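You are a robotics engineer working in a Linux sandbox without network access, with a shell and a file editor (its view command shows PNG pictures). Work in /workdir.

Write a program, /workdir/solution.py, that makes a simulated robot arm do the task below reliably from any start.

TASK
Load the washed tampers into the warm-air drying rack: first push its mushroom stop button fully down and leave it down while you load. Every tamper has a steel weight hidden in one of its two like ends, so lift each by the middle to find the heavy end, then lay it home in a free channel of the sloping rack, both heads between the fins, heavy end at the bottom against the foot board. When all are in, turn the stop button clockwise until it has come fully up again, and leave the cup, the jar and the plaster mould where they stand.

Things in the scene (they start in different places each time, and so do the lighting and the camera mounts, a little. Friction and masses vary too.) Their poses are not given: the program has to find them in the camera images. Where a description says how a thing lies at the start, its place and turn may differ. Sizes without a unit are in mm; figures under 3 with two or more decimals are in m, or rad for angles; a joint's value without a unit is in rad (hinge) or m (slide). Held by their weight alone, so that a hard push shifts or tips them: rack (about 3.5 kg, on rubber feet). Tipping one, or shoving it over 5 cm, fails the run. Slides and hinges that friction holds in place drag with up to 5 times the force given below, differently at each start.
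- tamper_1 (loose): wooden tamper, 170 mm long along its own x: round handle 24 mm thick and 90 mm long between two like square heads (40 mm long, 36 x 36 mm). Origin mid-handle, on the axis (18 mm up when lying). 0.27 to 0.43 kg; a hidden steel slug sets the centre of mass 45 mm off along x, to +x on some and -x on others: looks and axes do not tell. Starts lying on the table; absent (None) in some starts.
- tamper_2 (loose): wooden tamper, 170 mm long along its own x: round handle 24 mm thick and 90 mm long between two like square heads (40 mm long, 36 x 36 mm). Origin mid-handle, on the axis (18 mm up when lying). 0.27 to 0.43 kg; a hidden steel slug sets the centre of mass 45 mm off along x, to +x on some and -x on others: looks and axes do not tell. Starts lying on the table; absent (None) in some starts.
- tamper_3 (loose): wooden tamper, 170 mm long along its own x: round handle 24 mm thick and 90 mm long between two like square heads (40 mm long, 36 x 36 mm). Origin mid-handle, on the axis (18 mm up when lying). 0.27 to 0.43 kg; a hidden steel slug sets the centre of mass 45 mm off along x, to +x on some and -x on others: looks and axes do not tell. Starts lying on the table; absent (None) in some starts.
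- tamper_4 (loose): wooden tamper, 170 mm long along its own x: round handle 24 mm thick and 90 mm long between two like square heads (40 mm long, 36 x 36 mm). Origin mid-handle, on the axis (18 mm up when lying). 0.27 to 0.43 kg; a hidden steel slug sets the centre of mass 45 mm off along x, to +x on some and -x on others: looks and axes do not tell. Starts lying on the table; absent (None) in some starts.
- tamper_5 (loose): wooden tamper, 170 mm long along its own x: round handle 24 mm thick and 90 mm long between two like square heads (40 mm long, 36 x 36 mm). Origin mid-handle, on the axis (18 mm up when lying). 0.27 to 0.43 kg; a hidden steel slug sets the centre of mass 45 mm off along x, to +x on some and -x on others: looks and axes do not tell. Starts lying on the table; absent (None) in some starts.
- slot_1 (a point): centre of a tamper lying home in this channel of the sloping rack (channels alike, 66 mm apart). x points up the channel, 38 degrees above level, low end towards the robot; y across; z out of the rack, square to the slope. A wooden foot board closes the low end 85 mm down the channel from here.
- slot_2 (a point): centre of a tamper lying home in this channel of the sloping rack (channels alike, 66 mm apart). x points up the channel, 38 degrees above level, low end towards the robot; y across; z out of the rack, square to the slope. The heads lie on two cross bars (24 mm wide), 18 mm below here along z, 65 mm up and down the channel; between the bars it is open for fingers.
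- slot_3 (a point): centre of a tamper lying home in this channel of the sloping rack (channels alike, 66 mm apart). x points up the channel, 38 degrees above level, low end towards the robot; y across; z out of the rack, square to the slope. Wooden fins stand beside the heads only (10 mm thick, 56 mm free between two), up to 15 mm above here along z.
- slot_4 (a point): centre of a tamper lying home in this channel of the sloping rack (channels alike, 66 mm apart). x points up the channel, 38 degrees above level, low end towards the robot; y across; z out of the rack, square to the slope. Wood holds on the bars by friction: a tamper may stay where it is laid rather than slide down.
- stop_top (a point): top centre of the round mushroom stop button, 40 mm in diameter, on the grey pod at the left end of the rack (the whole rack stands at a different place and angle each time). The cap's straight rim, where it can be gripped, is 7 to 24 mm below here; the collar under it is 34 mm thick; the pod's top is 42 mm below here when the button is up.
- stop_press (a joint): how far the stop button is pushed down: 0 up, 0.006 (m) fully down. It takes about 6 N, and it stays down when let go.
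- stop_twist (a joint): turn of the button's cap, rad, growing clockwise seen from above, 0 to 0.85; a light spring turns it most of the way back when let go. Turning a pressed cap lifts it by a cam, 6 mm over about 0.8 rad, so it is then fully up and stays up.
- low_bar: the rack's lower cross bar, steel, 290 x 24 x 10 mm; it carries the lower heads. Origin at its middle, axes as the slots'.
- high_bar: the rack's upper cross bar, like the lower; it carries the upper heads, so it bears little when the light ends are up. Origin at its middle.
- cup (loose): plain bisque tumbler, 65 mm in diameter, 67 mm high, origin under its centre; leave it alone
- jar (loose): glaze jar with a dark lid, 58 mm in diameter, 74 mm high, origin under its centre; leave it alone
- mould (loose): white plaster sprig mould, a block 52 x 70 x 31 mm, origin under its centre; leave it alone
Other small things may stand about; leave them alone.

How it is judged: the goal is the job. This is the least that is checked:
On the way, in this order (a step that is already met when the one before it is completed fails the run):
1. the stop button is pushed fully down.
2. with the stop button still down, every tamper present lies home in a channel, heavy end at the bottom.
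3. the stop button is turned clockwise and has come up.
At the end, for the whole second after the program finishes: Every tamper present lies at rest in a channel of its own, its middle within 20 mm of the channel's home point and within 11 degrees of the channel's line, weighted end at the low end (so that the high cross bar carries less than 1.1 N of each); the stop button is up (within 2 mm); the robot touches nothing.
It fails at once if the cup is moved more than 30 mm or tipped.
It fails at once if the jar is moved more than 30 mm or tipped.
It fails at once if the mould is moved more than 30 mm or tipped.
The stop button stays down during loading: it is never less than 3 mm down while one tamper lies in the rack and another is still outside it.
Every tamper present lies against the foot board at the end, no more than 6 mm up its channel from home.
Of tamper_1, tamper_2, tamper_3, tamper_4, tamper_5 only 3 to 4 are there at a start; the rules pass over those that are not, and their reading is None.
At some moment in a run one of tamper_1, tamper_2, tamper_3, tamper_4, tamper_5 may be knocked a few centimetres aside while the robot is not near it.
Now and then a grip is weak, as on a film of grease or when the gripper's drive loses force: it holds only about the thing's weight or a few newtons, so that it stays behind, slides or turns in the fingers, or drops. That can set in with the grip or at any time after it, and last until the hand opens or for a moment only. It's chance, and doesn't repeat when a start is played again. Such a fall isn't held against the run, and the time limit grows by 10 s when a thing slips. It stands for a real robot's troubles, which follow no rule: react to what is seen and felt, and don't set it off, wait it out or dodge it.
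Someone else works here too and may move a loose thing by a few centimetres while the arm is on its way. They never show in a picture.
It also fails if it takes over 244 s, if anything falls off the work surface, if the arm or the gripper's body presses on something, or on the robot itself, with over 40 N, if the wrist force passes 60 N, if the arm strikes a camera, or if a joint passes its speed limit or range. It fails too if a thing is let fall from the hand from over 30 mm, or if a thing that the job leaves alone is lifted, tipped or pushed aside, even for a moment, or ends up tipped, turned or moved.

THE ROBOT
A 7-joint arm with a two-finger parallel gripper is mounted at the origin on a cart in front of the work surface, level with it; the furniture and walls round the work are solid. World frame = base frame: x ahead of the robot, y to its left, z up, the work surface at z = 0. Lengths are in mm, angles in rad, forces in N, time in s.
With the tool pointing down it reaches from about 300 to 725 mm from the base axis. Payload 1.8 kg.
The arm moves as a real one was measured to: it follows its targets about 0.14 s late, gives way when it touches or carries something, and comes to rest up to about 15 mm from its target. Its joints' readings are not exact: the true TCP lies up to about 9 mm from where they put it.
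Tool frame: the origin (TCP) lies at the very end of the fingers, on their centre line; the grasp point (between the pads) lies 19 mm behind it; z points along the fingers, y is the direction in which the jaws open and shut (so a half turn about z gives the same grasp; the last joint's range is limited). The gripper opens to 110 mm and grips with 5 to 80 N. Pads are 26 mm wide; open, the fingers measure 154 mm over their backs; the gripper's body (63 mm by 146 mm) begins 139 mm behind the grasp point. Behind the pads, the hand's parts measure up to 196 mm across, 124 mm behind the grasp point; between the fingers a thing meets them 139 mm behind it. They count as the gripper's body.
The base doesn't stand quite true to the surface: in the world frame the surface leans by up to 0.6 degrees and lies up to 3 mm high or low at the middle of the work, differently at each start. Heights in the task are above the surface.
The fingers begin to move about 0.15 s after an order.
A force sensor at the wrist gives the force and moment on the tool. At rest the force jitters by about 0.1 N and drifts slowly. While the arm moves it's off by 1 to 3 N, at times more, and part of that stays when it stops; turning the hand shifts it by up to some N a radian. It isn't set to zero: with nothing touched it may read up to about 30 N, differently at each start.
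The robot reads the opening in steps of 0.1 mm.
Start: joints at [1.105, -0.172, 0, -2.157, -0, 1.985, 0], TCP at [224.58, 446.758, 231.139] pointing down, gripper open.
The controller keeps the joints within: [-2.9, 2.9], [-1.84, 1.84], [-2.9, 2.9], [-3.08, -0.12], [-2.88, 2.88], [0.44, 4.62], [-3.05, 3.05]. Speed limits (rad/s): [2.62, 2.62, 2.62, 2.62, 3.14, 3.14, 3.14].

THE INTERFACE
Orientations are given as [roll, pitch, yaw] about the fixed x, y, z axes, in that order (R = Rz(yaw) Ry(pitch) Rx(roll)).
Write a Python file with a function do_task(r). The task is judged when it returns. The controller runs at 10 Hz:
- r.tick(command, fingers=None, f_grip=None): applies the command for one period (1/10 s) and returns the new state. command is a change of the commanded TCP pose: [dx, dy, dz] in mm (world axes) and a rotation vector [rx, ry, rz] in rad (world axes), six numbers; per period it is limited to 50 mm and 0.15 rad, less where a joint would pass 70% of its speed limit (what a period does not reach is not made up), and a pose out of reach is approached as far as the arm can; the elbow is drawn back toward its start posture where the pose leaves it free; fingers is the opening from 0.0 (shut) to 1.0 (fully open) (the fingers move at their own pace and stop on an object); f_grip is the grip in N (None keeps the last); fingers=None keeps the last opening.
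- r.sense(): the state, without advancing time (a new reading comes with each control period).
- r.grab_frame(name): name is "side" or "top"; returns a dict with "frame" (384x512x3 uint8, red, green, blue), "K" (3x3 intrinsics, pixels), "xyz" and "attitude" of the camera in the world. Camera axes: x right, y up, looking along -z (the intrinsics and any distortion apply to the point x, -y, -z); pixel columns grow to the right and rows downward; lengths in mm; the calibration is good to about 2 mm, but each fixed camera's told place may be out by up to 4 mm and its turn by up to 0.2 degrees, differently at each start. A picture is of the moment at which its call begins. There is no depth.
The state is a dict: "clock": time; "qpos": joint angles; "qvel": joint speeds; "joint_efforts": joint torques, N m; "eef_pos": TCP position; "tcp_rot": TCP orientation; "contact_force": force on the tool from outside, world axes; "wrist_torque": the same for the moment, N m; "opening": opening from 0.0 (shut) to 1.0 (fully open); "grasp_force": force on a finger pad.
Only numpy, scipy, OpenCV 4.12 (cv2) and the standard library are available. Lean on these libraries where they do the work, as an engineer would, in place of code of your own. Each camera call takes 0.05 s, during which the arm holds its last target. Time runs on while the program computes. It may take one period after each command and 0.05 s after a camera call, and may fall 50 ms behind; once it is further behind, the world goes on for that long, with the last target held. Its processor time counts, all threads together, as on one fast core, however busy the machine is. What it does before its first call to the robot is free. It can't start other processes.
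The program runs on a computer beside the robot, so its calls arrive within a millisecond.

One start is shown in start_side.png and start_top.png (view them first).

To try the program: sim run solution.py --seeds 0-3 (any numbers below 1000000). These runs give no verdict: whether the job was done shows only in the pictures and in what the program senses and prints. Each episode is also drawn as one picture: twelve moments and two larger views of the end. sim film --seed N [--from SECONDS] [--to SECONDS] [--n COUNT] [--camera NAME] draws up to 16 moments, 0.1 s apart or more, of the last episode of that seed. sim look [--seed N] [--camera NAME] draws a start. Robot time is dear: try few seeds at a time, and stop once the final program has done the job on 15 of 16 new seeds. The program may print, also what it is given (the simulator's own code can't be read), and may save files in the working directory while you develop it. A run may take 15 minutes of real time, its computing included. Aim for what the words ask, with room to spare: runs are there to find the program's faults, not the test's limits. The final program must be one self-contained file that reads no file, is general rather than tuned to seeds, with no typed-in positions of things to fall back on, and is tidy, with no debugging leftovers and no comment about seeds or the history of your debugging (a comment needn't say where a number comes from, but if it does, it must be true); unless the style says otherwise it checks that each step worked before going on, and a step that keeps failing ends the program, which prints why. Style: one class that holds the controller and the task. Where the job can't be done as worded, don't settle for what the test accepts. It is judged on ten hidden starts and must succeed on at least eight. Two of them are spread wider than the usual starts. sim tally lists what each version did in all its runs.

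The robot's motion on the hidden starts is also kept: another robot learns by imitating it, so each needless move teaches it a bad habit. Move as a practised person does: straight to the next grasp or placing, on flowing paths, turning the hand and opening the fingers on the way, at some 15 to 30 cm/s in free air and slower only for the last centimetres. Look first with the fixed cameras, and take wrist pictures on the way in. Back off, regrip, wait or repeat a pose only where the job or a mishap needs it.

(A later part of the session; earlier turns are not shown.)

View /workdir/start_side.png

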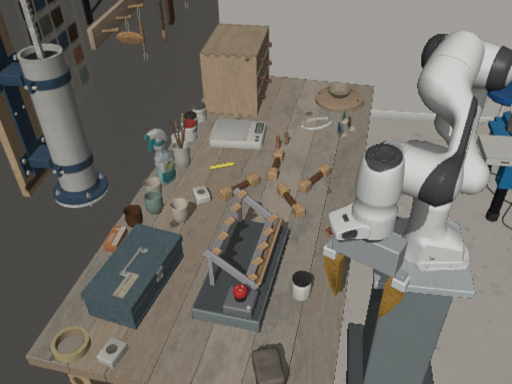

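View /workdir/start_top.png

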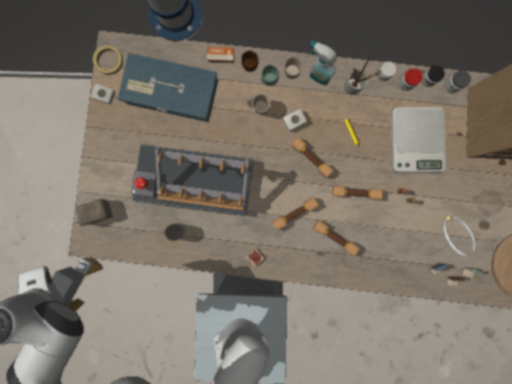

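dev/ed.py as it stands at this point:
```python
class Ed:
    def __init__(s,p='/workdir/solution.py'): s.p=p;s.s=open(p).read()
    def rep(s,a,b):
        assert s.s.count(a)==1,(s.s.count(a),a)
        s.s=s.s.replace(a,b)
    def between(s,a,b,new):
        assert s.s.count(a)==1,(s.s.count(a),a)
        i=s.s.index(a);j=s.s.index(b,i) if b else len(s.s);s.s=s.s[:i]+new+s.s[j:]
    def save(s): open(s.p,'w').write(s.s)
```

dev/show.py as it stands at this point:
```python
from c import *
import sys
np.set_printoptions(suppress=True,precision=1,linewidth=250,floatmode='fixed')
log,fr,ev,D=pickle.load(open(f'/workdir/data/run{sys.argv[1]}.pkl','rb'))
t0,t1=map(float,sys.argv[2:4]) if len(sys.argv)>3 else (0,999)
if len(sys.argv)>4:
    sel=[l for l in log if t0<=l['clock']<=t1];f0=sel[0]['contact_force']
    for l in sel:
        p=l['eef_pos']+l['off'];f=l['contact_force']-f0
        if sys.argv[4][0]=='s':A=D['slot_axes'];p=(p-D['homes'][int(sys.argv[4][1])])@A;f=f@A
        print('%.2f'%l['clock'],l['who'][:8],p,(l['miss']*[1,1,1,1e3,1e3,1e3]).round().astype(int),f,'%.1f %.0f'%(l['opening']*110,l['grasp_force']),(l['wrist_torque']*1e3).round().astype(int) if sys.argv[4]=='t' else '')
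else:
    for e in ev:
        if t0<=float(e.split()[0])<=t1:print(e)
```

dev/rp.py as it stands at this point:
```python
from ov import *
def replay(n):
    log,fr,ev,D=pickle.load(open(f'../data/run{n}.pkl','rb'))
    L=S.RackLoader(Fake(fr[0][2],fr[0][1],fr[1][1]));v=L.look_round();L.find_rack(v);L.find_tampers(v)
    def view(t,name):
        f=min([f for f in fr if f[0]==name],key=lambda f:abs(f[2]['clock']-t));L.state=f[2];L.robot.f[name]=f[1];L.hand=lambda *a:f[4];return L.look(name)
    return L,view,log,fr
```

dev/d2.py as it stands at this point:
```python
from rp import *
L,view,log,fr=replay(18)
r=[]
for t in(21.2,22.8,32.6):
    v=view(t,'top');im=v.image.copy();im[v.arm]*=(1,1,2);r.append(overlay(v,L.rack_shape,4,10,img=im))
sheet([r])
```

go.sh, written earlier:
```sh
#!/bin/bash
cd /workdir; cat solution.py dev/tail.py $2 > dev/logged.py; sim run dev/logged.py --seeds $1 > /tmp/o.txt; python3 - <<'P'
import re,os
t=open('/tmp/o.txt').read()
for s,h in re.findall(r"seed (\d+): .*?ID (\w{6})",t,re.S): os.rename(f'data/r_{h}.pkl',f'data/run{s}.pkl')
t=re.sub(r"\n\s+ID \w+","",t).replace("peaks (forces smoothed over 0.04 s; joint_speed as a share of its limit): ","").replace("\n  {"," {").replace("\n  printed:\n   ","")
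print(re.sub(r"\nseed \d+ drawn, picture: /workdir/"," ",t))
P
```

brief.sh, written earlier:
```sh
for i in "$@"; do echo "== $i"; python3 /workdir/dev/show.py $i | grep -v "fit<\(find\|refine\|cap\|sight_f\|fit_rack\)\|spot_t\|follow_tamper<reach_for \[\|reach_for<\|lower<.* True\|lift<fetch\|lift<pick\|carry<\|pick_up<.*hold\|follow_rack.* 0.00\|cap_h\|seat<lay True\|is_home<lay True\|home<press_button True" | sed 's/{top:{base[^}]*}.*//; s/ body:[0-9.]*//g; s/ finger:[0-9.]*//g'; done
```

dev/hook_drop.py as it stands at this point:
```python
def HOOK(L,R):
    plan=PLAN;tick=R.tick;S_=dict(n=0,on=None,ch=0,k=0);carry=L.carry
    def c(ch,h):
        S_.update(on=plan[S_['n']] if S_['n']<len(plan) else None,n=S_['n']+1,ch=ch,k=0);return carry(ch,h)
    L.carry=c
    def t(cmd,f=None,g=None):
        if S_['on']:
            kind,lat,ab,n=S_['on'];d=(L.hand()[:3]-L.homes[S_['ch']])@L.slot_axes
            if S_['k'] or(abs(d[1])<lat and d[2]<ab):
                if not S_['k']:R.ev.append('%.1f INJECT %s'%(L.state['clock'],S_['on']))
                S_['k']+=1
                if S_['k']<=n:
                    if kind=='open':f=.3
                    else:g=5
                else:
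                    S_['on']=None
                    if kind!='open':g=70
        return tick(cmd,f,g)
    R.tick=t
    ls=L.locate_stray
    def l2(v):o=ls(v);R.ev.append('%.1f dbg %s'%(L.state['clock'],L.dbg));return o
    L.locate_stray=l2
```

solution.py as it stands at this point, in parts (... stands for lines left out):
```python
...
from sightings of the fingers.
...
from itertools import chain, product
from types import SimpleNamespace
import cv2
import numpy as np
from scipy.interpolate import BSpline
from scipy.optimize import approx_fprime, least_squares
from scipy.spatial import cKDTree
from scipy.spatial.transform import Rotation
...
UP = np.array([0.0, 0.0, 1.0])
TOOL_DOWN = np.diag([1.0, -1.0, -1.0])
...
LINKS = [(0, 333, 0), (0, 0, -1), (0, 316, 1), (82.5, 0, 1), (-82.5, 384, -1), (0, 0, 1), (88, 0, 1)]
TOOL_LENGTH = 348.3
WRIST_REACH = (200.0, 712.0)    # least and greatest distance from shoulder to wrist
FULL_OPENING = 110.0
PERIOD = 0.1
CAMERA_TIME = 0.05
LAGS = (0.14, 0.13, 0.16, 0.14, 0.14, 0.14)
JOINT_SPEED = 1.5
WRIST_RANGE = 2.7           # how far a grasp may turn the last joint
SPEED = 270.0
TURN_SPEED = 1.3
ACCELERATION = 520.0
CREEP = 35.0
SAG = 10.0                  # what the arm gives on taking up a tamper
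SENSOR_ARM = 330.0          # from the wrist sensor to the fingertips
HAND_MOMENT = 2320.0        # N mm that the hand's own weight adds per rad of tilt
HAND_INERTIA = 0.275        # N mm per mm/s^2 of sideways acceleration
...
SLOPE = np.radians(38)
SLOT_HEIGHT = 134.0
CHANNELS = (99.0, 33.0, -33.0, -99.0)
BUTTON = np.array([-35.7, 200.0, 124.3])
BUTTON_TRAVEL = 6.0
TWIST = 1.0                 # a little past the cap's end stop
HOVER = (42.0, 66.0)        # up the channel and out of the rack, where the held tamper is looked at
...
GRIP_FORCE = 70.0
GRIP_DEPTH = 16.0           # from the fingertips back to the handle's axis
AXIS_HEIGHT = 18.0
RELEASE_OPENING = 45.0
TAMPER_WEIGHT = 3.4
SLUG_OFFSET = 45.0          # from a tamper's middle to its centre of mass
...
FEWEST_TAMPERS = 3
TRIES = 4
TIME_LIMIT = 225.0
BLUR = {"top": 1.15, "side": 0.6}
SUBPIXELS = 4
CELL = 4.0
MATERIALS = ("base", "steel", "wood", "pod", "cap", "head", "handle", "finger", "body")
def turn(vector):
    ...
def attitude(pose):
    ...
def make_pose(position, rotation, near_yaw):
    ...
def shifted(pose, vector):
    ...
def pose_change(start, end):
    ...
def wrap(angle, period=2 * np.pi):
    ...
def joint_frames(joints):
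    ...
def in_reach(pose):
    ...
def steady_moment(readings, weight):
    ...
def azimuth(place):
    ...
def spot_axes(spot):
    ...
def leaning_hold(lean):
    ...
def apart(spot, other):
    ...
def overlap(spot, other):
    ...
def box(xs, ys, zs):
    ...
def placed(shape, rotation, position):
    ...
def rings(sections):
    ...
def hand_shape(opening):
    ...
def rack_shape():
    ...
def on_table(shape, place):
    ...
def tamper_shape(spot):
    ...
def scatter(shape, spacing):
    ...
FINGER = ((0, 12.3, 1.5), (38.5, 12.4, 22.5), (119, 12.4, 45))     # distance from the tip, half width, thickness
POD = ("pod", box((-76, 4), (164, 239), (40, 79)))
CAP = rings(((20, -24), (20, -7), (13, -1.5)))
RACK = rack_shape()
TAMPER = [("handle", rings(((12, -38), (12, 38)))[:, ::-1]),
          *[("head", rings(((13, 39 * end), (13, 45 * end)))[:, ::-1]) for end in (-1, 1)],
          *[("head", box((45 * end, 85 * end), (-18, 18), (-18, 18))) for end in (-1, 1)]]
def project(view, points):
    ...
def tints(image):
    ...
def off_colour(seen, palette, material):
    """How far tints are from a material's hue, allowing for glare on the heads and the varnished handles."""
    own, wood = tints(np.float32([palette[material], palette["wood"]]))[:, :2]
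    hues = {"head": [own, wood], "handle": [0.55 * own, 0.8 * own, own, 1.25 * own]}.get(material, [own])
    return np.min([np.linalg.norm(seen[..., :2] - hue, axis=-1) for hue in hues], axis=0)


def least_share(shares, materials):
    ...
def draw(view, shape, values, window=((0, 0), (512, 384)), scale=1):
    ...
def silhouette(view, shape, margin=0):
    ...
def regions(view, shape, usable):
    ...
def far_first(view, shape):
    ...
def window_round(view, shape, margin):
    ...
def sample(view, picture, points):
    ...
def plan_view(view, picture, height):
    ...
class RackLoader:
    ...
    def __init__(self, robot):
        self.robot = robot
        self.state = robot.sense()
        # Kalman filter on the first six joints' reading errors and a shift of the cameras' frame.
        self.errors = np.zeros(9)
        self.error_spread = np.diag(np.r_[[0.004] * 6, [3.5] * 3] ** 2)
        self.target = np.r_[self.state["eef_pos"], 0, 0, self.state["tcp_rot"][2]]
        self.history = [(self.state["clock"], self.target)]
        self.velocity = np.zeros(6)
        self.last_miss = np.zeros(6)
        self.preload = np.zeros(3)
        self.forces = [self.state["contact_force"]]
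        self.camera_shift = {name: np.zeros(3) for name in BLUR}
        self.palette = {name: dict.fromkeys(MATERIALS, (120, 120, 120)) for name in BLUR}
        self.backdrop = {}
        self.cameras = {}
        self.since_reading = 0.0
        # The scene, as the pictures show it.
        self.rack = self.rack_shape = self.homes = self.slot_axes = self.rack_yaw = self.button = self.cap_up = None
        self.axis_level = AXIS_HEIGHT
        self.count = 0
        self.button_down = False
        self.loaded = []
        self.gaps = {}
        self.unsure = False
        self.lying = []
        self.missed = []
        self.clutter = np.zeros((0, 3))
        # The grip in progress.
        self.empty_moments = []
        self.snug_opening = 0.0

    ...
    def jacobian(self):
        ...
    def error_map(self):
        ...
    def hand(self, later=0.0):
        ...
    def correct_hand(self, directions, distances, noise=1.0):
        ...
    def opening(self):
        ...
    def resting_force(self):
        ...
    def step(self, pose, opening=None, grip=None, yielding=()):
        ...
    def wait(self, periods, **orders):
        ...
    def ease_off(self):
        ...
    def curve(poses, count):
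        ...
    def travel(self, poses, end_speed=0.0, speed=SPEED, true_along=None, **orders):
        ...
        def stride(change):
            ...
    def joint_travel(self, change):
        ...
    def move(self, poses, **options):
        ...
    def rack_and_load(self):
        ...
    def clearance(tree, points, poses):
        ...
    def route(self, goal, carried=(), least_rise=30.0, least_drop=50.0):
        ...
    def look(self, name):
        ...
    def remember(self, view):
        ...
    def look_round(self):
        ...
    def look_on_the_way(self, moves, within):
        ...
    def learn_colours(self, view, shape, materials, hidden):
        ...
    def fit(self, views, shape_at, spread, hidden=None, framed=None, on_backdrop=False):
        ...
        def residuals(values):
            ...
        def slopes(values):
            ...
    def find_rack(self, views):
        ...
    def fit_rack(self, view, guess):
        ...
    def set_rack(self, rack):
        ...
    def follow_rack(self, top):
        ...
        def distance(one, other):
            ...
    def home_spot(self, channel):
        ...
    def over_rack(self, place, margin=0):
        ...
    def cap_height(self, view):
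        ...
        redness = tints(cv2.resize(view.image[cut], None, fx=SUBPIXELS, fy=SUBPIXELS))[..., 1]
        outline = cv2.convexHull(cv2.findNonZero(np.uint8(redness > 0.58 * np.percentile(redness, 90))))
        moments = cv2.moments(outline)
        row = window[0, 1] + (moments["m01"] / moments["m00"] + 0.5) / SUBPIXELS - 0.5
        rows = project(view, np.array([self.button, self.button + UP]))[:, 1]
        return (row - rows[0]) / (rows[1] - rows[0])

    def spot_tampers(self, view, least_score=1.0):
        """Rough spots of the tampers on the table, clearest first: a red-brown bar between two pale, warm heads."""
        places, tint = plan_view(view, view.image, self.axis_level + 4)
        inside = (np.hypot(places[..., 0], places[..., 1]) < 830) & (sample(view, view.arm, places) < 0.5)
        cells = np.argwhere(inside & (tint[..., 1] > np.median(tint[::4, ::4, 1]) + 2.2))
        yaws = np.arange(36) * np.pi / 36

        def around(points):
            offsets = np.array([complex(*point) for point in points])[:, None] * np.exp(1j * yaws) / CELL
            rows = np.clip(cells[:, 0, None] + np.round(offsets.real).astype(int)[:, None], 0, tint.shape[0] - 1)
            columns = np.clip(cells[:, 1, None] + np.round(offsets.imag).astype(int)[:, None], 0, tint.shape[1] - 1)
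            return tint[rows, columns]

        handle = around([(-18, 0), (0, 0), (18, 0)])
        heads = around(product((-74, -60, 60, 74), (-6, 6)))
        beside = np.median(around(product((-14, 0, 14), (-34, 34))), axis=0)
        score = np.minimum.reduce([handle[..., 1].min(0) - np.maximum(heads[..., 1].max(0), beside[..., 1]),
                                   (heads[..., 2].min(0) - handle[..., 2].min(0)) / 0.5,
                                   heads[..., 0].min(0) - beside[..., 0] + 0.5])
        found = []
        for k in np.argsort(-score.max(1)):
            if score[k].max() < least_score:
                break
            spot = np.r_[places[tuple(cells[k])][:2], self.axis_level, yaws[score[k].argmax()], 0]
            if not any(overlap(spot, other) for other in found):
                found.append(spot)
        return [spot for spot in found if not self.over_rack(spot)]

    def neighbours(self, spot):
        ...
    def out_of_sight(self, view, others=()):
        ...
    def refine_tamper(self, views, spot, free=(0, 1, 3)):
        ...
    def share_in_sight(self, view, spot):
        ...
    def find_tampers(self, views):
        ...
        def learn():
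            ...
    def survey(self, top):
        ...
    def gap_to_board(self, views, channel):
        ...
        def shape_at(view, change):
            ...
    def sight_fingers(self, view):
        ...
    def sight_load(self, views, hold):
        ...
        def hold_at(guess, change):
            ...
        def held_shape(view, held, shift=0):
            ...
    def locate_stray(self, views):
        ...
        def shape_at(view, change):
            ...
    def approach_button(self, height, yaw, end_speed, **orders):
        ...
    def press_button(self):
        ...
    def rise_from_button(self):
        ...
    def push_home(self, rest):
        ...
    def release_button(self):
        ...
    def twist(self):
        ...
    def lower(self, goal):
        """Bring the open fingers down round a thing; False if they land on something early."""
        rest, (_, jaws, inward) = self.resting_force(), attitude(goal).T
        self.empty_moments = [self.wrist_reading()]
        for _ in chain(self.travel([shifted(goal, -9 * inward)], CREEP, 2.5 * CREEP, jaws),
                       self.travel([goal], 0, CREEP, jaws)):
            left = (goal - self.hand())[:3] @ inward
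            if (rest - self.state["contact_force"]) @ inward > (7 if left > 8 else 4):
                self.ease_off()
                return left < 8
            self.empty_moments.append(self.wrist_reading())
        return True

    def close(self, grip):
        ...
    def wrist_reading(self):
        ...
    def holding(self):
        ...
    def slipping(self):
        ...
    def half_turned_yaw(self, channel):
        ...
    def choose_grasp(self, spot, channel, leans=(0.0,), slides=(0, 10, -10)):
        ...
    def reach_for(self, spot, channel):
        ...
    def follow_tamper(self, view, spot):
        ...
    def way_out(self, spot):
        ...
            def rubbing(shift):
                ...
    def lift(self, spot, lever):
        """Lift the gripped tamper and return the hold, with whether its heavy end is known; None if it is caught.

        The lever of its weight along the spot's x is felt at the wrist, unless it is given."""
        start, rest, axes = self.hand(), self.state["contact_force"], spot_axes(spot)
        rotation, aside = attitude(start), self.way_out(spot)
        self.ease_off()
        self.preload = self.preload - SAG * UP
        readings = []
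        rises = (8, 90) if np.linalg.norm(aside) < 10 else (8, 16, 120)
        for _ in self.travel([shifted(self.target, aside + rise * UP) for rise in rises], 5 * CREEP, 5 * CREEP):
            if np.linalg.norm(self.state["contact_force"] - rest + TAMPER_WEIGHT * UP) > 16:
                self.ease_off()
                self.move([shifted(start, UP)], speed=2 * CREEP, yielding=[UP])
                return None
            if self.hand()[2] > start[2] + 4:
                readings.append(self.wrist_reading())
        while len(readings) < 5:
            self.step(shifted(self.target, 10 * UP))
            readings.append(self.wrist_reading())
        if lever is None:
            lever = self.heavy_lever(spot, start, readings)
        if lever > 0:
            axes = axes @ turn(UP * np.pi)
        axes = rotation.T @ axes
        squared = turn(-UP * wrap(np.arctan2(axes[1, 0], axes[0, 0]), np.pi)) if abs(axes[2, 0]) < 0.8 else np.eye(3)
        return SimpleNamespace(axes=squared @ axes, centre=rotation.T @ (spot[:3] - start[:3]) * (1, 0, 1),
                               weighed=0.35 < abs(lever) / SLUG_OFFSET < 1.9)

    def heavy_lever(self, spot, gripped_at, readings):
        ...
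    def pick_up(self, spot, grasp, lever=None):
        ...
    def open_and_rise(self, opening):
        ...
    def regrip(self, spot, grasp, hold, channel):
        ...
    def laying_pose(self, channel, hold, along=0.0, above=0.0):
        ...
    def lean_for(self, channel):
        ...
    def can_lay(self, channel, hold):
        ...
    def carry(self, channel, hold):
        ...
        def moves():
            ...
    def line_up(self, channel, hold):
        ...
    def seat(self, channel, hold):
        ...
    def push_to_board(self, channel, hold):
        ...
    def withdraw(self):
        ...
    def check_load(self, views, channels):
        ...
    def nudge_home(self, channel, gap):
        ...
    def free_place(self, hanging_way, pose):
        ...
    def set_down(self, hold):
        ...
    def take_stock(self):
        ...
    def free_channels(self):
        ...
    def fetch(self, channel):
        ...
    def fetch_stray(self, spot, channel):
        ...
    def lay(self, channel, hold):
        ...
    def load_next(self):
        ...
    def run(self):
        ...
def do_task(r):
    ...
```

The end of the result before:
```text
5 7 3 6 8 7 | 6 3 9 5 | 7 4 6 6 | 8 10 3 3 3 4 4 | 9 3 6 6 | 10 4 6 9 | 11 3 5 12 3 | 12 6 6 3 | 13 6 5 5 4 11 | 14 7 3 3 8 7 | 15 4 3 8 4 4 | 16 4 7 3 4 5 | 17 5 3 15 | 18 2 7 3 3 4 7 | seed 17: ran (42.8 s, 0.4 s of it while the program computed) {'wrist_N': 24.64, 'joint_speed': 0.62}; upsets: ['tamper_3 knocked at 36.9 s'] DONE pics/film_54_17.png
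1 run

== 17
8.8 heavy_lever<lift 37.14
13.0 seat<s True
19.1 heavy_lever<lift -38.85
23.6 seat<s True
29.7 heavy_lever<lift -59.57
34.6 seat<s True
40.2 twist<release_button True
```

```bash
cd /workdir/dev; python3 - <<'E'
import pickle,numpy as np
for n in range(5,19):
    log=pickle.load(open(f'../data/run{n}.pkl','rb'))[0];ev=pickle.load(open(f'../data/run{n}.pkl','rb'))[2]
    T=np.array([l['clock'] for l in log]);o=[]
    for x in ev:
        if 'lower<pick_up True' in x:t0=float(x.split()[0])
        if 'lift<pick_up' in x:
            k=np.argmin(abs(T-float(x.split()[0])));j=np.argmin(abs(T-t0));rest=np.mean([l['contact_force'] for l in log[j-12:j-8]],0)
            F=np.array([l['contact_force']-rest for l in log[k-6:k+1]])
            o.append('%.0f/%.0f'%((-F[:,2]).max(),np.linalg.norm(F[:,:2],axis=1).max()))
    print(n,*o)
E
```

```text
5 5/2 6/1 7/2 5/2 6/1
6 5/2 4/2 7/2
7 5/2 8/2 5/2
8 7/1 6/2 5/2 5/3 6/2 5/2
9 6/1 6/4 6/2
10 5/2 5/1 7/2
11 6/1 5/2 7/3 5/2
12 7/2 7/3 7/3
13 6/2 7/1 6/2 6/1 6/4
14 6/3 5/2 7/1 6/2 6/2
15 4/2 7/1 6/2 6/2 6/3
16 7/2 6/2 7/2 6/2 5/2
17 7/3 5/1 7/2
18 4/3 6/2 4/2 6/2 4/3 6/2
```

```bash
cd /workdir/dev; export OMP_NUM_THREADS=1 OPENBLAS_NUM_THREADS=1; python3 - <<'E'
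from ed import Ed
e=Ed()
e.rep('''        rest, (_, jaws, inward) = self.resting_force(), attitude(goal).T
        self.empty_moments = [self.wrist_reading()]''','''        _, jaws, inward = attitude(goal).T
        self.empty_force, self.empty_moments = self.resting_force(), [self.wrist_reading()]''')
e.rep('''if (rest - self.state["contact_force"]) @ inward''','''if (self.empty_force - self.state["contact_force"]) @ inward''')
e.rep('''        self.empty_moments = []
''','''        self.empty_force = np.zeros(3)
        self.empty_moments = []
''')
e.rep('''start, rest, axes = self.hand(), self.state["contact_force"], spot_axes(spot)''','''start, axes = self.hand(), spot_axes(spot)''')
e.rep('''            if np.linalg.norm(self.state["contact_force"] - rest + TAMPER_WEIGHT * UP) > 16:
''','''            drag = np.linalg.norm(self.state["contact_force"] - self.empty_force + TAMPER_WEIGHT * UP)
            if drag > 11 and np.linalg.norm(self.target[:3] - start[:3]) > 25:
''')
e.save()
E
sed -i "s/if kind=='open':f=.3/if kind=='open' or(kind=='wo' and S_['k']>3):f=.4/" hook_drop.py
cat > hook_nudge.py <<'E'
H0=HOOK
def HOOK(L,R):
    H0(L,R);lay=L.lay;n=[0]
    def s(ch,h):
        o=lay(ch,h);n[0]+=1
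        if n[0]==1 and o:L.gaps[ch]=4.
        return o
    L.lay=s
E
(cat hook_drop.py hook_nudge.py; echo "PLAN=[None,('wo',15,75,7)]") > h.py; ./go.sh 19-22 dev/h.py;bash brief.sh 19 20 21 22 | cut -c1-170 | grep -v "fit<sight_l\|fit<loc" | head -120
```

```text
seed 19: ran (79.18 s, 1.43 s of it while the program computed) {'wrist_N': 24.97, 'joint_speed': 0.67}; upsets: ['tamper_4 knocked at 11.0 s'] DONE
seed 20: ran (99.82 s, 3.38 s of it while the program computed) {'wrist_N': 28.41, 'joint_speed': 0.6}; upsets: ['rack was moved 26 mm at 2.1 s'] Stopped: a tamper would not go home in the rack
seed 21: ran (64.62 s, 0.97 s of it while the program computed) {'wrist_N': 24.24, 'joint_speed': 0.48}; upsets: ['tamper_1 knocked at 36.3 s'] DONE
seed 22: ran (66.4 s, 0.5 s of it while the program computed) {'wrist_N': 26.7, 'joint_speed': 0.5} DONE pics/film_58_19.png pics/film_58_20.png pics/film_58_21.png pics/film_58_22.png
4 run

== 19
8.7 heavy_lever<lift -51.45
17.6 nudge_home<run None
22.0 heavy_lever<lift -48.41
25.1 INJECT ('wo', 15, 75, 7)
25.3 seat<lay False
25.6 sight_load<line_up hold[ 4.6  0.  -8. ] pitch -49.1
25.6 line_up<lay None
25.6 free_place<set_down [ 455.6 -151.    -1.5    0.     0.     3. ]
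25.9 set_down<load_next False
28.0 locate_stray<l2 [596.9 151.9 139.9   0.2   1.6]
28.0 dbg (np.float64(0.5816993464052288), np.float32(11.637685))
28.0 take_stock<load_next [596.9 151.9 139.9   0.2   1.6]
32.5 free_place<set_down [427.2 476.6   5.2   0.1  -0.5   0.2]
38.2 set_down<load_next True
40.6 lower<pick_up False
40.6 pick_up<fetch None
42.6 locate_stray<l2 [502.9 511.5  60.    3.4   0.5]
42.6 dbg (np.float64(0.5960912052117264), np.float32(14.102541))
42.6 take_stock<load_next [502.9 511.5  60.    3.4   0.5]
46.9 free_place<set_down [ 436.6 -144.7   -1.5    0.    -0.     0.2]
53.7 set_down<load_next True
56.4 heavy_lever<lift 45.97
66.6 heavy_lever<lift 42.55
76.5 twist<release_button True
== 20
4.3 follow_rack<look_on_the_way 26.26
9.5 locate_stray<l2 None
9.5 dbg (np.float64(0.4639423076923077), np.float32(11.841097))
11.9 locate_stray<l2 [ 425.  -454.4   21.6    2.9    0. ]
11.9 dbg (np.float64(0.978021978021978), np.float32(15.091444))
11.9 take_stock<load_next [ 425.  -454.4   21.6    2.9    0. ]
17.0 free_place<set_down [ 418.  -430.4    3.2   -0.    -0.    -0.3]
20.3 set_down<load_next True
23.0 heavy_lever<lift 43.17
26.4 sight_load<carry None
26.4 free_place<set_down [463.9 440.9   3.2  -0.    0.    3.1]
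31.2 set_down<load_next True
34.1 heavy_lever<lift 18.01
35.6 INJECT ('wo', 15, 75, 7)
35.8 sight_load<line_up hold[ 3.3 -0.  -2. ] pitch -47.3
35.8 line_up<carry None
35.8 free_place<set_down [463.9 440.9   3.2  -0.    0.    3.1]
36.4 set_down<load_next False
38.7 locate_stray<l2 None
38.7 dbg (np.float64(0.647887323943662), np.float32(11.832735))
41.1 locate_stray<l2 [ 540.5 -395.6   23.2    3.2   -0. ]
41.1 dbg (np.float64(0.9868913857677902), np.float32(11.4489765))
41.1 take_stock<load_next [ 540.5 -395.6   23.2    3.2   -0. ]
46.0 free_place<set_down [ 481.2 -422.     3.2   -0.     0.     0.1]
49.5 set_down<load_next True
52.2 heavy_lever<lift 48.85
55.4 sight_load<carry None
55.4 free_place<set_down [463.9 440.9   3.2  -0.    0.    3.1]
60.7 set_down<load_next True
62.4 lower<pick_up False
62.4 pick_up<fetch None
64.7 take_stock<load_next None
69.1 heavy_lever<lift -34.58
72.4 sight_load<carry None
72.4 free_place<set_down [ 466.1 -408.8    3.2   -0.     0.     3.1]
78.8 set_down<load_next True
83.5 heavy_lever<lift 45.18
83.5 free_place<set_down [ 466.1 -408.8    3.2    0.     0.    -0. ]
86.9 set_down<load_next True
89.7 heavy_lever<lift -46.70
92.2 sight_load<carry None
92.2 free_place<set_down [ 466.1 -408.8    3.2   -0.     0.     0. ]
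98.5 set_down<load_next True
== 21
8.2 heavy_lever<lift 56.71
17.1 nudge_home<run None
21.6 heavy_lever<lift 50.97
23.9 INJECT ('wo', 15, 75, 7)
24.0 seat<lay False
24.1 sight_load<line_up hold[  1.9  -0.2 -14.4] pitch -45.0
24.1 line_up<lay None
24.1 free_place<set_down [ 435.4 -352.1    1.6    0.     0.    -0.2]
24.7 set_down<load_next False
26.6 locate_stray<l2 [526.4 194.7 141.8   4.4   1.5]
26.6 dbg (np.float64(0.6286919831223629), np.float32(12.201134))
26.6 take_stock<load_next [526.4 194.7 141.8   4.4   1.5]
31.3 free_place<set_down [ 307.  -342.5    7.2    0.4   -0.1    1.3]
38.2 set_down<load_next True
42.0 heavy_lever<lift 53.89
53.0 heavy_lever<lift 49.95
62.0 twist<release_button True
== 22
8.2 heavy_lever<lift -56.59
8.2 free_place<set_down [ 382.3 -462.4    1.3   -0.    -0.    -0.1]
12.8 set_down<load_next True
15.7 heavy_lever<lift -22.94
18.6 take_stock<load_next None
22.6 heavy_lever<lift -54.66
32.1 heavy_lever<lift 40.83
35.0 INJECT ('wo', 15, 75, 7)
35.1 seat<lay False
35.2 sight_load<line_up hold[ -0.4   0.  -13.5] pitch -27.0
36.1 line_up<lay None
42.4 heavy_lever<lift 64.84
53.5 heavy_lever<lift 54.59
63.8 twist<release_button True
```

```bash
cd /workdir/dev; export OMP_NUM_THREADS=1 OPENBLAS_NUM_THREADS=1; python3 show.py 20 0 27 | grep -v "correct_h\|fit<sight_f" | cut -c1-200 | head -70; python3 show.py 22 12 19 | cut -c1-150 | grep -v "correct_h\|fit<sight_f"
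```

View /workdir/pics/film_58_20.png

```text
0.0 fit<fit_rack ([-4.2  3.  -0. ], {top:{base:1.00 steel:0.97 wood:0.89 pod:1.00 cap:0.38}})
0.0 fit<fit_rack ([ 0.3 -0.1  0. ], {top:{base:1.00 steel:0.97 wood:0.89 pod:1.00 cap:0.42}})
0.0 fit<fit_rack ([ 5.9 -0.  -0. ], {side:{base:1.00 steel:0.99 wood:0.93 pod:1.00 cap:0.41}})
0.0 fit<fit_rack ([ 0.  0. -0.], {side:{base:1.00 steel:0.99 wood:0.91 pod:1.00 cap:0.55}})
0.0 cap_height<run -16.97
0.0 spot_tampers<find_tampers ([ 592.  -224.    18.     2.7    0. ], [ 372.  -276.    18.     0.2    0. ])
0.0 fit<refine_tamper ([ 0.3  0.9  0.7 -0. ], {top:{head:0.98 handle:0.61} side:{head:1.00}})
0.0 fit<refine_tamper ([ 32.9 -10.7   1.3  -0.5], {top:{head:0.79 handle:1.00} side:{head:0.73 handle:0.96}})
0.0 spot_tampers<survey ([ 592.  -224.    19.2    2.7    0. ])
0.0 fit<refine_tamper ([13.9 -4.8  0. ], {top:{head:1.00 handle:1.00}})
1.8 fit<fit_rack ([-0.1  0.1  0. ], {top:{base:1.00 steel:0.96 wood:0.89 pod:1.00 cap:0.42}})
1.8 follow_rack<look_on_the_way 0.00
4.3 fit<fit_rack ([-20.8  17.   -0. ], {top:{base:0.97 steel:0.95 wood:0.92}})
4.3 fit<fit_rack ([-0.  -0.9  0. ], {top:{base:1.00 steel:0.96 wood:0.87}})
4.3 follow_rack<look_on_the_way 26.26
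4.3 cap_height<press_button -16.81
4.7 fit<fit_rack ([-0. -0.  0.], {top:{base:1.00 steel:0.96 wood:0.87 pod:1.00}})
4.7 follow_rack<look_on_the_way 0.00
6.9 push_home<press_button True
9.5 fit<fit_rack ([-0.2 -1.   0. ], {top:{base:1.00 steel:0.95 wood:0.89 pod:1.00 cap:0.37}})
9.5 follow_rack<take_stock 0.00
9.5 spot_tampers<survey ([ 584.  -220.    19.2    2.8    0. ])
9.5 fit<locate_stray ([ -4.3 -13.8 -26.8   0.1   0.2], {top:{head:0.23 handle:0.53} side:{head:0.88}})
9.5 fit<locate_stray ([-10.3 -18.2  -9.3   0.2  -0. ], {top:{head:0.25} side:{head:0.57}})
9.5 locate_stray<l2 None
9.5 dbg (np.float64(0.4639423076923077), np.float32(11.841097))
11.9 follow_rack<take_stock 0.00
11.9 spot_tampers<survey ([ 592.  -224.    19.2    2.7    0. ])
11.9 fit<refine_tamper ([13.6 -4.6  0. ], {top:{head:1.00 handle:1.00}})
11.9 fit<locate_stray ([  1.   -6.2 -10.1  -0.    0. ], {top:{head:0.99 handle:1.00} side:{head:1.00 handle:1.00}})
11.9 fit<locate_stray ([ 0.  -0.3 -0.3 -0.   0. ], {top:{head:1.00 handle:1.00} side:{head:1.00 handle:1.00}})
11.9 locate_stray<l2 [ 425.  -454.4   21.6    2.9    0. ]
11.9 dbg (np.float64(0.978021978021978), np.float32(15.091444))
11.9 take_stock<load_next [ 425.  -454.4   21.6    2.9    0. ]
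15.9 lower<pick_up True
17.0 lift<pick_up hold[ -2.9  -0.  -13.9] pitch -0.5
17.0 pick_up<fetch_stray hold[ -2.9  -0.  -13.9] pitch -0.5
17.0 free_place<set_down [ 418.  -430.4    3.2   -0.    -0.    -0.3]
20.3 set_down<load_next True
20.4 fit<refine_tamper ([-5.3  3.4  0.1], {side:{head:1.00 handle:1.00}})
20.4 follow_tamper<reach_for [ 412.7 -427.    19.2   -0.2    0. ]
20.9 fit<refine_tamper ([-5.2  1.1  0. ], {side:{head:1.00 handle:1.00}})
20.9 follow_tamper<reach_for [ 412.9 -429.3   19.2   -0.2    0. ]
21.2 reach_for<fetch ([ 412.9 -429.3   19.2   -0.2    0. ], {'pose': array([ 412.9, -429.3,    3.2,    0. ,    0. ,   -0.2]), 'opening': 52, 'thickness': 24, 'worth': 14.0, 'entry')
21.9 lower<pick_up True
23.0 heavy_lever<lift 43.17
23.0 lift<pick_up hold[ -0.2  -0.  -12.2] pitch -0.2
23.0 pick_up<fetch hold[ -0.2  -0.  -12.2] pitch -0.2
26.1 fit<fit_rack ([-0.9 -1.8  0. ], {top:{base:0.96 steel:0.95 wood:0.87 pod:1.00 cap:0.46}})
26.1 follow_rack<look_on_the_way 0.00
26.4 fit<sight_load ([-1.9 -2.5 -1.8  0.3 -4.9  0. ], {top:{head:0.97 handle:0.42 finger:0.94 body:0.94} side:{head:1.00 finger:1.00 handle:1.00 body:0.94}})
26.4 fit<sight_load ([-1.9 -2.3 -1.3 -7.1 -7.7  0.3], {top:{head:0.97 handle:0.42 finger:0.94 body:0.93} side:{head:0.99 finger:1.00 handle:1.00 body:0.94}})
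26.4 fit<sight_load ([ -1.8  -2.4  -1.6  -6.6 -10.1   0.7], {top:{head:1.00 handle:0.43 finger:0.94} side:{head:1.00 finger:1.00 handle:1.00 body:0.84}})
26.4 fit<sight_load ([ -1.8  -2.6  -1.9 -18.8 -19.3   0.7], {top:{head:1.00 handle:0.41 finger:0.94 body:0.87} side:{head:1.00 finger:1.00 handle:1.00 body:0.89}})
26.4 fit<sight_load ([-4.2 -3.8  1.8 -5.8 -4.2  0.7], {top:{head:0.84 handle:0.42 finger:0.98} side:{head:0.74 finger:1.00 handle:0.74}})
26.4 fit<sight_load ([ -1.7  -2.6  -2.  -24.5  -5.5   0. ], {top:{head:0.98 handle:0.42 finger:0.93 body:0.94} side:{head:1.00 finger:1.00 handle:1.00 body:0.94}})
26.4 fit<sight_load ([-1.9 -2.4 -1.4 26.1 -5.4  0. ], {top:{head:0.98 handle:0.41 finger:0.93 body:0.94} side:{head:1.00 finger:1.00 handle:1.00 body:0.94}})
26.4 sight_load<carry None
26.4 carry<c None
26.4 free_place<set_down [463.9 440.9   3.2  -0.    0.    3.1]
12.8 set_down<load_next True
12.9 fit<refine_tamper ([-1.4  2.1 -0. ], {side:{head:1.00}})
12.9 follow_tamper<reach_for [ 380.9 -460.4   17.3   -0.1    0. ]
13.5 fit<refine_tamper ([-1.2  1.9  0. ], {side:{head:1.00 handle:1.00}})
13.5 follow_tamper<reach_for [ 381.1 -460.5   17.3   -0.1    0. ]
13.8 reach_for<fetch ([ 381.1 -460.5   17.3   -0.1    0. ], {'pose': array([ 381.1, -460.5,    1.3,    0. ,    0. ,   -0.1]), 'opening': 52, 'thicknes
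14.6 lower<pick_up True
15.7 heavy_lever<lift -22.94
15.7 lift<pick_up hold[ -0.3  -0.  -13.8] pitch 0.1
15.7 pick_up<fetch hold[ -0.3  -0.  -13.8] pitch 0.1
18.6 follow_rack<take_stock 0.00
18.6 spot_tampers<survey ([ 368.  -460.    17.3    0.     0. ], [ 316.  -328.    17.3    0.4    0. ], [ 432.  -132.    17.3    0.     0. ], [ 520.  -3
18.6 fit<refine_tamper ([10.6 -2.4 -0.1], {top:{head:0.99 handle:1.00}})
18.6 fit<refine_tamper ([10.2 -1.8 -0.1], {top:{head:1.00 handle:1.00}})
18.6 take_stock<load_next None
```

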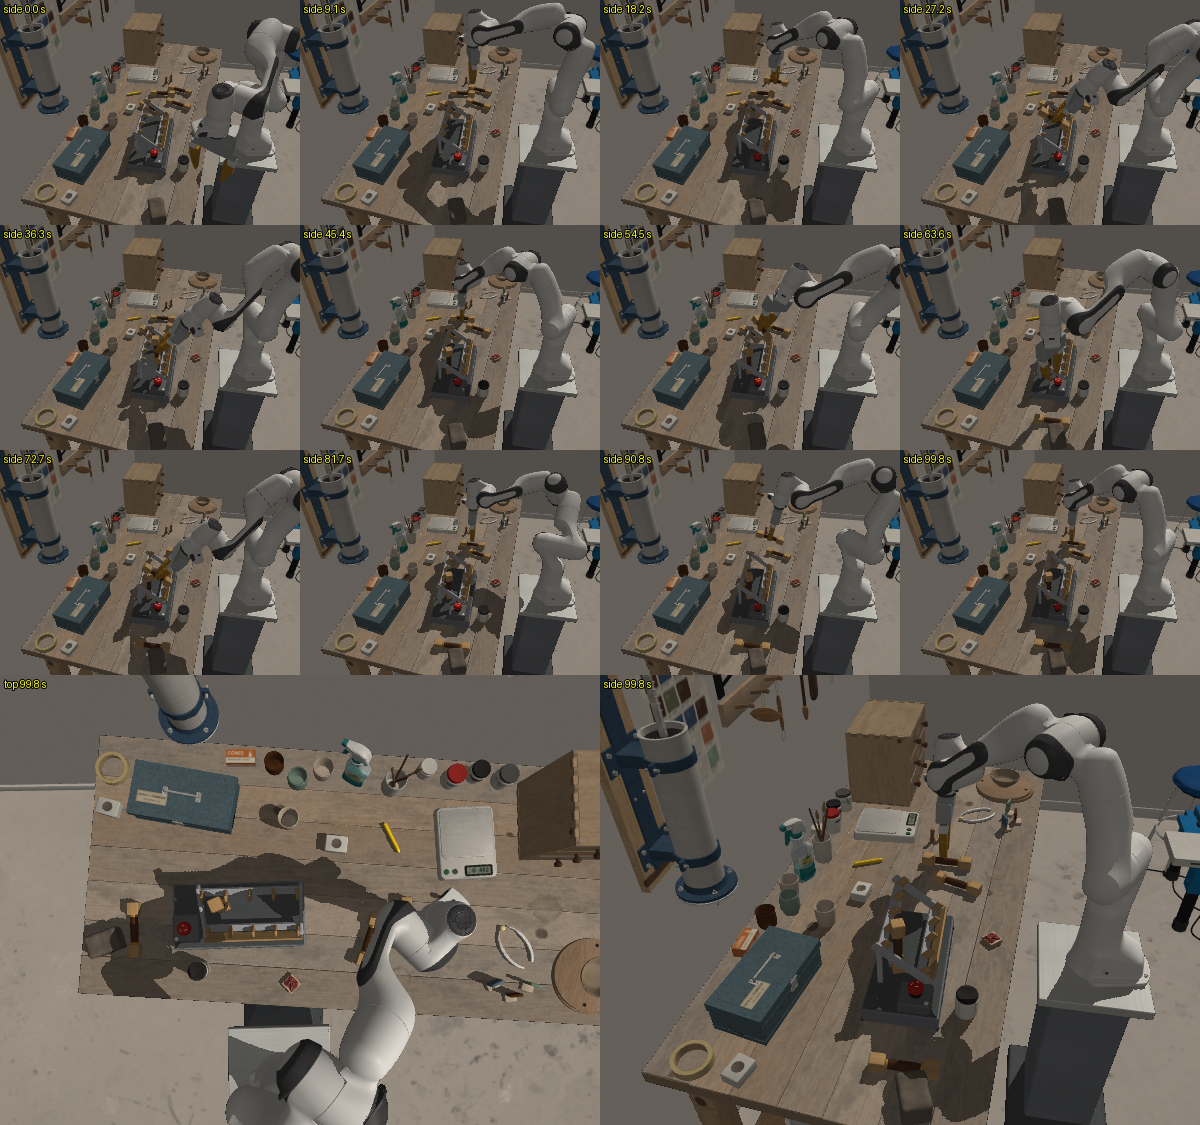

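```bash
cd /workdir; time sim look --seed 20 --camera top; cat dev/grab.py; python3 -c "
import cv2,glob,os
f=max(glob.glob('pics/*'),key=os.path.getmtime);print(f,cv2.imread(f).shape)"; cd dev; cat > d2.py <<'E'
from rp import *
log,fr,ev,D=pickle.load(open('../data/run20.pkl','rb'))
im=fr[0][1]['frame'];print(im[150:280,280:400].reshape(-1,3).mean(0))
c=im[150:290,270:410].astype('f4');T=S.tints(c)
u=lambda a:cv2.resize(a.clip(0,255).astype('u1'),None,fx=4,fy=4,interpolation=cv2.INTER_NEAREST)
g=lambda a:np.dstack([a]*3)
sheet([[u(c[...,::-1]*1.8),u(g(T[...,0]*22)),u(g(T[...,1]*30))]])
print(c[::1,:,:].reshape(-1,3)[np.argsort(c.sum(2).ravel())[[20,100,300,600]]])
print({k:np.round(v) for k,v in D['palette']['top'].items()})
E
python3 d2.py
```

View /tmp/a.png

```text
picture: /workdir/pics/look_3.png
import pickle, time, os, glob
import numpy as np
def do_task(r):
    s=r.sense()
    out={'s':s}
    for n in ('top','side'):
        out[n]=[r.grab_frame(n) for _ in range(3)]
    import hashlib
    k=len(glob.glob('/workdir/data/g_*.pkl'))
    h=hashlib.md5(np.asarray(out['top'][0]['xyz']).tobytes()).hexdigest()[:6]
    pickle.dump(out,open('data/g_%s.pkl'%h,'wb'))
    print(h,s)
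    for n in ('top','side'):
        print({k:v for k,v in out[n][0].items() if k!='frame'})
pics/look_3.png (384, 512, 3)
[128.44 114.34  96.38]
[[48. 33. 22.]
 [73. 47. 27.]
 [65. 59. 50.]
 [71. 65. 54.]]
{'base': array([70., 73., 71.]), 'steel': array([129., 128., 129.]), 'wood': array([108.,  87.,  58.]), 'pod': array([93., 93., 93.]), 'cap': array([166.,  44.,  38.]), 'head': array([160., 127.,  82.]), 'handle': array([76., 56., 43.]), 'finger': array([97., 68., 13.]), 'body': array([90., 91., 87.])}

real	0m0.279s
user	0m0.015s
sys	0m0.011s
```

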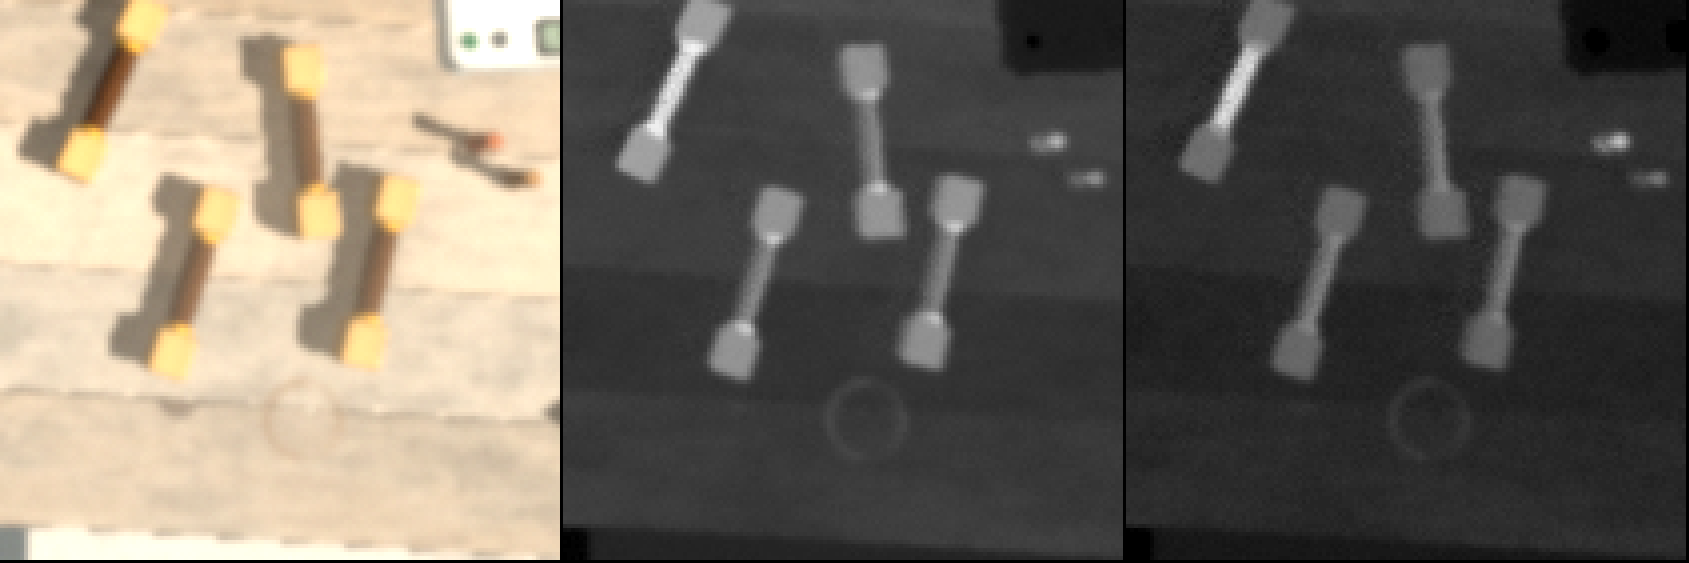

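```bash
cd /workdir; mkdir -p looks; for s in $(seq 0 3) $(seq 20 139); do for c in top side; do f=$(sim look --seed $s --camera $c | sed 's/picture: //'); mv $f looks/${c}_$s.png; done; done; cd dev;export OMP_NUM_THREADS=1 OPENBLAS_NUM_THREADS=1; python3 - <<'E'
from rp import *
for i in range(4):
    d=load(i);f=d['top'][0];g=d['side'][0];im=cv2.imread(f'../looks/top_{i}.png')[...,::-1]
    print(np.abs(im.astype(int)-f['frame']).mean(),f['xyz'],f['attitude'],g['xyz'],g['attitude'],f['K'][0][0])
m=np.array([cv2.imread(f'../looks/top_{i}.png')[150:280,280:400].reshape(-1,3).mean(0) for i in range(20,140)])
o=np.argsort(m.sum(1));print([(int(k+20),int(m[k].mean())) for k in np.r_[o[:8],o[-8:]]])
w=(m[:,2]-m[:,0])/m.sum(1)/.03;o=np.argsort(w);print([(int(k+20),round(float(w[k]),1)) for k in np.r_[o[:5],o[-5:]]])
E
```

```text
0.0 [ 480.95  -50.35 1430.  ] [ 0.06  0.   -1.57] [ 300.97 1223.33 1153.76] [ 0.91  0.01 -2.97] 406.10580612384683
0.0 [ 494.74  -53.06 1424.68] [ 0.02 -0.01 -1.59] [ 327.97 1235.57 1167.84] [ 0.9  -0.   -2.99] 406.10580612384683
0.0 [ 464.91  -70.47 1450.21] [ 0.05  0.01 -1.6 ] [ 320.77 1220.56 1169.5 ] [ 0.89  0.02 -2.97] 406.10580612384683
0.0 [ 468.61  -65.12 1443.26] [ 0.05  0.01 -1.58] [ 288.94 1221.97 1156.78] [ 0.89 -0.01 -2.93] 406.10580612384683
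[(20, 113), (23, 113), (87, 114), (58, 114), (96, 114), (129, 115), (127, 116), (110, 116), (134, 143), (93, 143), (82, 143), (39, 144), (120, 144), (103, 145), (64, 145), (22, 147)]
[(78, 1.4), (32, 2.3), (95, 2.3), (33, 2.3), (61, 2.3), (43, 4.0), (111, 4.1), (99, 4.2), (48, 4.2), (135, 4.2)]
```

```bash
cd /workdir/dev;export OMP_NUM_THREADS=1 OPENBLAS_NUM_THREADS=1; python3 - <<'E'
from ed import Ed
e=Ed()
e.between('''    own, wood = tints(np.float32([palette[material]''','''    return np.min([np.linalg''','''    own, wood = tints(np.float32([palette[material], palette["wood"]]))[:, :2]
    if material == "handle":
        hues = np.linspace(0.75, 1.85, 6)[:, None] * wood[0] * own / max(own[0], 1)
    else:
        hues = [own, wood] if material == "head" else [own]
''')
e.between('''        score = np.minimum.reduce([handle''','''        return [spot for spot in found if not self.over_rack''','''        cues = np.array([(handle[..., 1].min(0) - beside[..., 1]) / 1.2,
                         (heads[..., 2].min(0) - handle[..., 2].min(0)) / 0.5,
                         heads[..., 0].min(0) - beside[..., 0] + 0.5])
        centred = heads[..., 0].mean(0) + 2 * (heads[..., 2].mean(0) - handle[..., 2].mean(0))
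        score = np.where(cues.min(0) > least_cue, centred + np.minimum(cues.min(0), 3), 0)
        found = []
        for k in np.argsort(-score.max(1))[:np.count_nonzero(score.max(1))]:
            spot = np.r_[places[tuple(cells[k])][:2], self.axis_level, yaws[score[k].argmax()], 0]
            if not any(overlap(spot, other) for other in found):
                found.append(spot)
''')
e.rep("least_score=1.0","least_cue=1.0")
e.rep("np.median(tint[::4, ::4, 1]) + 2.2","np.median(tint[::4, ::4, 1]) + 1.5")
e.save()
E
cat > d7.py <<'E'
from rp import *
import inspect,textwrap,time
src=textwrap.dedent(inspect.getsource(S.RackLoader.spot_tampers)).replace('found.append(spot)','found.append(spot);SC[id(spot)]=cues[:,k].min(0).max(),cues[:,k,score[k].argmax()]')
S.SC={};exec(src.replace('def spot_tampers','def spot2'),S.__dict__)
d=load(1);bad=[];lo=[]
for i in range(20,140):
    f=dict(d['top'][0],frame=cv2.imread(f'../looks/top_{i}.png')[...,::-1].copy(),xyz=np.array([477,-58,1437.]),attitude=np.array([.045,0,-1.585]))
    L=S.RackLoader(Fake(d['s'],f,None));v=L.remember(L.look('top'))
    try:
        L.find_rack([v,v]);m=L.fit_rack(v,L.rack)[1];t=time.process_time();c=S.spot2(L,v,.6);t=time.process_time()-t;L.find_tampers([v,v])
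    except RuntimeError as e:print(i,e);bad.append(i);continue
    ok=[min(S.apart(s,o) for o in L.lying)<25 for s in c];n1=L.spot_tampers(v);n=len(L.lying);L.survey(v)
    tr=[S.SC[id(s)][1].min() for s,k in zip(c,ok) if k];lo.append((min(tr),max(min(S.apart(s,o) for o in L.lying) for s,k in zip(c,ok) if k),len(c)-sum(ok),t,m,*L.rack,n))
    if n<3 or sum(ok)!=n or len(n1)!=n or len(L.lying)!=n or min(tr)<1.3 or any(not k and S.SC[id(s)][0]>.9 for s,k in zip(c,ok)):
        bad.append(i);print(i,n,len(n1),len(L.lying),[(s[:2].astype(int).tolist(),k.item(),S.SC[id(s)][1].round(1).tolist()) for s,k in zip(c,ok) if not k or S.SC[id(s)][1].min()<1.3])
print(np.percentile(lo,[0,10,50,90,100],axis=0))
E
python3 d7.py
```

```text
22 4 4 4 [([664, -80], True, [4.699999809265137, 4.300000190734863, 1.0]), ([260, -32], False, [3.799999952316284, 1.7000000476837158, 0.6000000238418579])]
30 3 3 3 [([528, -548], False, [0.8999999761581421, 3.0999999046325684, 0.6000000238418579]), ([280, 512], False, [2.799999952316284, 2.0999999046325684, 1.0])]
33 3 4 3 [([204, 508], False, [1.600000023841858, 3.5999999046325684, 1.0]), ([508, -564], False, [0.6000000238418579, 1.399999976158142, 0.699999988079071])]
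43 3 4 3 [([288, -40], False, [3.799999952316284, 1.600000023841858, 0.6000000238418579])]
53 4 4 4 [([276, 504], False, [1.7999999523162842, 4.800000190734863, 0.8999999761581421]), ([520, -568], False, [0.6000000238418579, 3.0, 0.6000000238418579])]
86 4 4 4 [([280, 520], False, [2.5999999046325684, 1.2999999523162842, 0.8999999761581421]), ([524, -556], False, [0.8999999761581421, 1.7000000476837158, 0.6000000238418579])]
108 4 5 4 [([280, 520], False, [2.0999999046325684, 5.400000095367432, 1.100000023841858]), ([516, -564], False, [0.800000011920929, 3.0, 0.6000000238418579])]
111 5 tampers are to be seen
113 3 3 3 [([280, 520], False, [2.0, 4.400000095367432, 1.0]), ([292, -20], False, [3.0999999046325684, 1.100000023841858, 0.6000000238418579])]
117 3 4 3 [([276, 504], False, [2.0, 4.800000190734863, 1.0]), ([516, -556], False, [0.699999988079071, 3.299999952316284, 0.6000000238418579])]
123 3 3 3 [([284, 532], False, [1.2999999523162842, 4.400000095367432, 0.8999999761581421]), ([284, -32], False, [0.8999999761581421, 2.299999952316284, 0.6000000238418579]), ([528, -536], False, [0.699999988079071, 1.7000000476837158, 0.6000000238418579])]
124 4 4 5 [([204, 508], False, [1.399999976158142, 5.5, 1.0]), ([508, -568], False, [0.800000011920929, 1.899999976158142, 0.6000000238418579])]
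135 3 3 3 [([280, 516], False, [1.899999976158142, 4.099999904632568, 1.0]), ([292, -36], False, [1.2999999523162842, 1.899999976158142, 0.6000000238418579]), ([532, -540], False, [1.2999999523162842, 1.5, 0.699999988079071])]
[[  1.05   1.83   0.     0.03   0.89 450.19  35.84  -0.22   3.  ]
 [  2.49   3.16   1.     0.04   0.92 476.65  73.38  -0.16   3.  ]
 [  3.42   4.86   2.     0.05   0.94 551.21 152.71  -0.     3.  ]
 [  4.36   7.6    2.     0.06   0.95 611.54 193.04   0.15   4.  ]
 [  4.99  15.78   3.     0.07   0.97 635.41 241.5    0.19   4.  ]]
```

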